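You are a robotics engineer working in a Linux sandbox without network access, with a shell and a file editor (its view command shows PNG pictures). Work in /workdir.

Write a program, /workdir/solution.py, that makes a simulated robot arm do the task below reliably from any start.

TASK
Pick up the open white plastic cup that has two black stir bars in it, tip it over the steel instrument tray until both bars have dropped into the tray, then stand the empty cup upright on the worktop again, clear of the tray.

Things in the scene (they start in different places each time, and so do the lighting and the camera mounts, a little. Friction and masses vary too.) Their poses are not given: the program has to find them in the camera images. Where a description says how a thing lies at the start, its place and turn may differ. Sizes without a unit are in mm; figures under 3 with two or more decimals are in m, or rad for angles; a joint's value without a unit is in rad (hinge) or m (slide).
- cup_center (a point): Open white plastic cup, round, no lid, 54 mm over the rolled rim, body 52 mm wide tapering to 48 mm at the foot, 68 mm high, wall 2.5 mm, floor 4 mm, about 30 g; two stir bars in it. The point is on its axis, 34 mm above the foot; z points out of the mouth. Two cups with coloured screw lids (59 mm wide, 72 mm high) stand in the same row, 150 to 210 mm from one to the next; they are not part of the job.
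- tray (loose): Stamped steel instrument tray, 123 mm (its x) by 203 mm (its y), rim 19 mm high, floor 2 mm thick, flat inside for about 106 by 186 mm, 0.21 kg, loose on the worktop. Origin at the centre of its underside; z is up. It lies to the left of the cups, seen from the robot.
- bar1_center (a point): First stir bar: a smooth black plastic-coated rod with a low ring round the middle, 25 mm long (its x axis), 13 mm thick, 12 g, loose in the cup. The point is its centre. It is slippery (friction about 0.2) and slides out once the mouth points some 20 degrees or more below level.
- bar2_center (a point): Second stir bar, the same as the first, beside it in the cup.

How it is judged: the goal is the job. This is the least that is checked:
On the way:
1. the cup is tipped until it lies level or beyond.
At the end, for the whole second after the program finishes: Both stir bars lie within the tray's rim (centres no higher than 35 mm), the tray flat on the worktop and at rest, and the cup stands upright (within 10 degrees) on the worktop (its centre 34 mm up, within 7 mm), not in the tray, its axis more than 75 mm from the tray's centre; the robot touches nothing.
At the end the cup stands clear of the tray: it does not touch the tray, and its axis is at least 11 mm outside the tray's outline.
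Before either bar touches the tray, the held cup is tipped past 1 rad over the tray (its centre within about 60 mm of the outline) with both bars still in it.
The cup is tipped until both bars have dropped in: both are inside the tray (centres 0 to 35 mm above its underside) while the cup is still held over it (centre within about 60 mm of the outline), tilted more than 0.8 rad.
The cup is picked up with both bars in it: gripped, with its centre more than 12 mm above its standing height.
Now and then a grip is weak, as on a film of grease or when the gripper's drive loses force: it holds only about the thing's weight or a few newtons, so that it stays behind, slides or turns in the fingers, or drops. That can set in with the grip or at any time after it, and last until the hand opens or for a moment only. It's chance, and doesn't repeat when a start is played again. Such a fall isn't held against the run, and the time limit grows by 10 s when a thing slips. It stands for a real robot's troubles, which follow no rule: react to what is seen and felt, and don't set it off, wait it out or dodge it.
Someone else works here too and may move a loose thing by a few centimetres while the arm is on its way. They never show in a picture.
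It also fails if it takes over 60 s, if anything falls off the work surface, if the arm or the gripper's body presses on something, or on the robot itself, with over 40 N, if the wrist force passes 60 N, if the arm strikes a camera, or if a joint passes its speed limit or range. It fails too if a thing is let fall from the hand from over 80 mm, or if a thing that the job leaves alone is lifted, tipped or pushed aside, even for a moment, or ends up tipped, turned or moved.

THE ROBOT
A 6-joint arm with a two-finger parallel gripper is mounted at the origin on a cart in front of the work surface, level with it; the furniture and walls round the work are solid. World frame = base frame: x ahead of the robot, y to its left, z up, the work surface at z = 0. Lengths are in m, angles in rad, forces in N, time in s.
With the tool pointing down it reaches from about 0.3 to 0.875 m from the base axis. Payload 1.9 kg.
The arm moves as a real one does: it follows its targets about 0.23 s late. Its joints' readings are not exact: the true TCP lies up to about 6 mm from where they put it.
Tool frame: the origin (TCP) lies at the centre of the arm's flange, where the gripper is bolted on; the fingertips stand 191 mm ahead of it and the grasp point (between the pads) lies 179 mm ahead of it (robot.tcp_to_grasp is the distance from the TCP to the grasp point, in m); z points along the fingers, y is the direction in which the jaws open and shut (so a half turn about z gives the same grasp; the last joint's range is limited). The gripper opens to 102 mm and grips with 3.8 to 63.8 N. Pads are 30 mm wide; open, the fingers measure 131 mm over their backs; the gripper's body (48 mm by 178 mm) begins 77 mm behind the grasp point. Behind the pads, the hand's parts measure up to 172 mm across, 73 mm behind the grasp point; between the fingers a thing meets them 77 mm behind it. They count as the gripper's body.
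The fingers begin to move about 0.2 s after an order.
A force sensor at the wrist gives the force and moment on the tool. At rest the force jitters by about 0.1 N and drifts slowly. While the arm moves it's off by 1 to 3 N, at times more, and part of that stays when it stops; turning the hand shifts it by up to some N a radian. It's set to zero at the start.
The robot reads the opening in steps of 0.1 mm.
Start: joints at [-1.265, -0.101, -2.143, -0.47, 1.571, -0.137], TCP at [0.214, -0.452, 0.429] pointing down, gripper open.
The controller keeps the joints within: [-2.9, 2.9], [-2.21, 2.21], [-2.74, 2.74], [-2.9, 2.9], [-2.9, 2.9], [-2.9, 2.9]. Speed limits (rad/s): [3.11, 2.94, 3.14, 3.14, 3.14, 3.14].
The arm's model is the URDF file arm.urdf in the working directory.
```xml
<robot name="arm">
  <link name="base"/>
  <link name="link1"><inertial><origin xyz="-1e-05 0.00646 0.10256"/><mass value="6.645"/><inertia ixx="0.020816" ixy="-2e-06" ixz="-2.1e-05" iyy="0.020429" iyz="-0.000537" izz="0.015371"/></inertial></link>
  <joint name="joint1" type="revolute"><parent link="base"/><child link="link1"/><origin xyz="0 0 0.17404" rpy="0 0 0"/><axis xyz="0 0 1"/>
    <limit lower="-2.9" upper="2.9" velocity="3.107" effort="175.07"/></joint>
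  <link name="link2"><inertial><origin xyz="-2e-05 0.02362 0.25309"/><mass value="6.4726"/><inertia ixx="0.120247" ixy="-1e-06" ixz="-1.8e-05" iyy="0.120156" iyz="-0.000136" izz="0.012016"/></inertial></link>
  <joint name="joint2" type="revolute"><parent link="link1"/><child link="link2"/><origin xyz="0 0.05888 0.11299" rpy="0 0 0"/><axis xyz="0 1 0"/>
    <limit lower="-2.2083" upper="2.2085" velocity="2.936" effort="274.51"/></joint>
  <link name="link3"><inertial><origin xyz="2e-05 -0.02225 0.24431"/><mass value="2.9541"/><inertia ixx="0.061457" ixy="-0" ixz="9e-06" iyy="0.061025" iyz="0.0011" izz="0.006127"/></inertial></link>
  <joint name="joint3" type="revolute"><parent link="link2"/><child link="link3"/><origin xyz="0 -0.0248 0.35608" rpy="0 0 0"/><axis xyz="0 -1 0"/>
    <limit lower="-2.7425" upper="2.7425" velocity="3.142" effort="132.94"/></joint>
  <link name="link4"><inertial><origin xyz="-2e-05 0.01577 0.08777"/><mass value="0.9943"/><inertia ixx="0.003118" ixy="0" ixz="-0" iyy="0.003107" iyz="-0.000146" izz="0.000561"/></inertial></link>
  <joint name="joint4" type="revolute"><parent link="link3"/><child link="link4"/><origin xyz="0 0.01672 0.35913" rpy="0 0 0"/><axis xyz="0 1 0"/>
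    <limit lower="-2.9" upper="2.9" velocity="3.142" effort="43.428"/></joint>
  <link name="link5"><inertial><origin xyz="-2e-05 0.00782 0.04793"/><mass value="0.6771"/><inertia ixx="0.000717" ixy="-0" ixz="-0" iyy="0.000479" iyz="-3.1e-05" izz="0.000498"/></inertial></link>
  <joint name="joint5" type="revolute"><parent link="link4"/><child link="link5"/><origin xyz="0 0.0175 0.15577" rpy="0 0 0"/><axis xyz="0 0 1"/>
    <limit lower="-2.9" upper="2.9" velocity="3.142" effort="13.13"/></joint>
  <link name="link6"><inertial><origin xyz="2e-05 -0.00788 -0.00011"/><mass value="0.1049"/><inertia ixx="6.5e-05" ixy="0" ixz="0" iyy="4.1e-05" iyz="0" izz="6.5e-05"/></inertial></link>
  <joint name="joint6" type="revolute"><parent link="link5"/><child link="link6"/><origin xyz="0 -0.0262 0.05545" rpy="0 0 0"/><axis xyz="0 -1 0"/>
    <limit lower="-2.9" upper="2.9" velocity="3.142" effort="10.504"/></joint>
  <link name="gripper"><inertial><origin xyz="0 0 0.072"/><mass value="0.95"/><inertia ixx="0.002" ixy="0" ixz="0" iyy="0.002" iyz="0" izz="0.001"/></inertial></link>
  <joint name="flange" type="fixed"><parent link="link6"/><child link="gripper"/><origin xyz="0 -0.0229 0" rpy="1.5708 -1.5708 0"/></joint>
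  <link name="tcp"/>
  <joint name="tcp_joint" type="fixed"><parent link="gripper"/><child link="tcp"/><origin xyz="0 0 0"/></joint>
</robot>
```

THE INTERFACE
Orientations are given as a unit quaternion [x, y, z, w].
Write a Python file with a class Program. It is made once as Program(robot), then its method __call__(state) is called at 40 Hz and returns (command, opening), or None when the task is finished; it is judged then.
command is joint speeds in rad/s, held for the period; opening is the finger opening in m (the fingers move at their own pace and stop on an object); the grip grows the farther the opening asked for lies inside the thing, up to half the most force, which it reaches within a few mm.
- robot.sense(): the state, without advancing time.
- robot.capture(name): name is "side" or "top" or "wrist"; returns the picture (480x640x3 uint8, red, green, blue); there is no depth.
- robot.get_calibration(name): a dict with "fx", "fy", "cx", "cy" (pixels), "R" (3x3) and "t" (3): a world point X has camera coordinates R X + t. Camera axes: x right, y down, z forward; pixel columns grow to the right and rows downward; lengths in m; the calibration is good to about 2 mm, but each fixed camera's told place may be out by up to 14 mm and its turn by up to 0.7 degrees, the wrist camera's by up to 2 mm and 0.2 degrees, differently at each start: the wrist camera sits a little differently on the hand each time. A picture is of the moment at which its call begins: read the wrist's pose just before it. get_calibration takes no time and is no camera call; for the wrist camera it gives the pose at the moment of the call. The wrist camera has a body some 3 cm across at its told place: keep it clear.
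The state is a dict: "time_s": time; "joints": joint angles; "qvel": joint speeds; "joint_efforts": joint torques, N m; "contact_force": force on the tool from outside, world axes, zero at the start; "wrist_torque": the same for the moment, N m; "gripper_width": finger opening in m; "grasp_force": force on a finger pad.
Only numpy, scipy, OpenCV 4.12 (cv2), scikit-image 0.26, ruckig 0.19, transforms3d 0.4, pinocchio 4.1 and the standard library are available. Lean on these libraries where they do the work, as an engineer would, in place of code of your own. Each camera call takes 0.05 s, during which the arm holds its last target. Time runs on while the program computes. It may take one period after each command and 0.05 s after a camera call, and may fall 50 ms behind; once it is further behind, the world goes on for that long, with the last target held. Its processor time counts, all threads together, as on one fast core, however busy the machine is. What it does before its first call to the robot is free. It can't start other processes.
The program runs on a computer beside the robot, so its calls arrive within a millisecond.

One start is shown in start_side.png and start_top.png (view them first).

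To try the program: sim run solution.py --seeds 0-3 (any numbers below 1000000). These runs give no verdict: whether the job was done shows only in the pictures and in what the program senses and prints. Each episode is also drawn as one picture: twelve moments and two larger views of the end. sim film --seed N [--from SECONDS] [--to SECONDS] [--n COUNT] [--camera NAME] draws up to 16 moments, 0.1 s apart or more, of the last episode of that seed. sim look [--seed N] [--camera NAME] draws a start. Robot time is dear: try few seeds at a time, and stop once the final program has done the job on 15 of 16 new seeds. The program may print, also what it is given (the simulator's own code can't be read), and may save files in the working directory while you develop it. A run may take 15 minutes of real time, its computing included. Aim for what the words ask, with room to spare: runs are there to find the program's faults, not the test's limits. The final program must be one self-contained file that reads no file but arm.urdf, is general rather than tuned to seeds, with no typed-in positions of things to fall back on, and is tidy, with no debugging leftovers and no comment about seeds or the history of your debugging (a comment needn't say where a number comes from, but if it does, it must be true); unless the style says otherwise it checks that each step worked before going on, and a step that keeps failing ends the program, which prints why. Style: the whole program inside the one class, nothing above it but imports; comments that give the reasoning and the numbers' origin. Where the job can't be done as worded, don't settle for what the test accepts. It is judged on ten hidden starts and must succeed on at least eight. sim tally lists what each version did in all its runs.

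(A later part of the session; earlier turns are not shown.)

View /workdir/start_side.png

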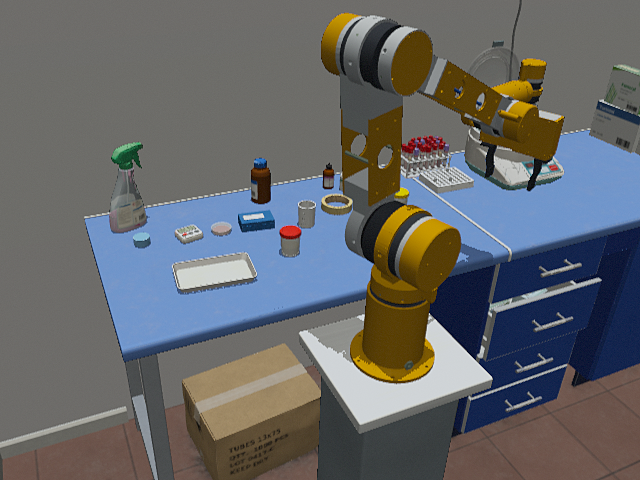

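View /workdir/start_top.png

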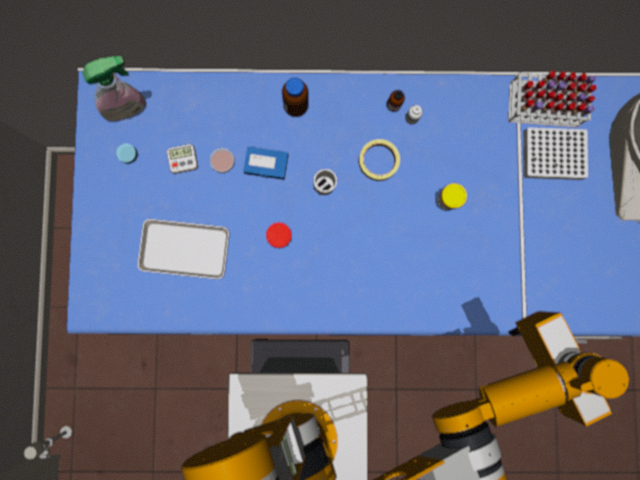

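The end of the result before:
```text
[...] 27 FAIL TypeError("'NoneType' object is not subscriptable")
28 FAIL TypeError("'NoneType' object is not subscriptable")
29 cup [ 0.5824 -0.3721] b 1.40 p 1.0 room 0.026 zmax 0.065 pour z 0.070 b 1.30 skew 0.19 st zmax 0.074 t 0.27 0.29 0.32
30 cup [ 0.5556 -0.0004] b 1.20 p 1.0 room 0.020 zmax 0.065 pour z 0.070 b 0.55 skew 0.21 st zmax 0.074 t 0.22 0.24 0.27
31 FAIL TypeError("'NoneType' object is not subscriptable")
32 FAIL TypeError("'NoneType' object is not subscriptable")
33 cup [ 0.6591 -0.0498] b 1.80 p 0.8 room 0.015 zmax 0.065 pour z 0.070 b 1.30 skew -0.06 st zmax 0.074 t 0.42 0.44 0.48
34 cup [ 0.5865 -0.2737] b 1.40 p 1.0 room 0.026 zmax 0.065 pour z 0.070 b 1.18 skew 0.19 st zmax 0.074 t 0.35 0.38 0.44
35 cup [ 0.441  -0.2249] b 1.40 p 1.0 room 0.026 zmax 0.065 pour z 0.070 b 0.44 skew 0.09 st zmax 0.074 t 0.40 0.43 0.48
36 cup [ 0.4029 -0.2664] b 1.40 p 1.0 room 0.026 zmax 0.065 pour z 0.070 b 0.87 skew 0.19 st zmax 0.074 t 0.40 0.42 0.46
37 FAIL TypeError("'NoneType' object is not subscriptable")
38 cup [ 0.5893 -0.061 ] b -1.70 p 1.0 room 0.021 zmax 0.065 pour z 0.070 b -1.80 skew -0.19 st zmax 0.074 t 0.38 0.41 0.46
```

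View /workdir/m1.png

View /workdir/m2.png

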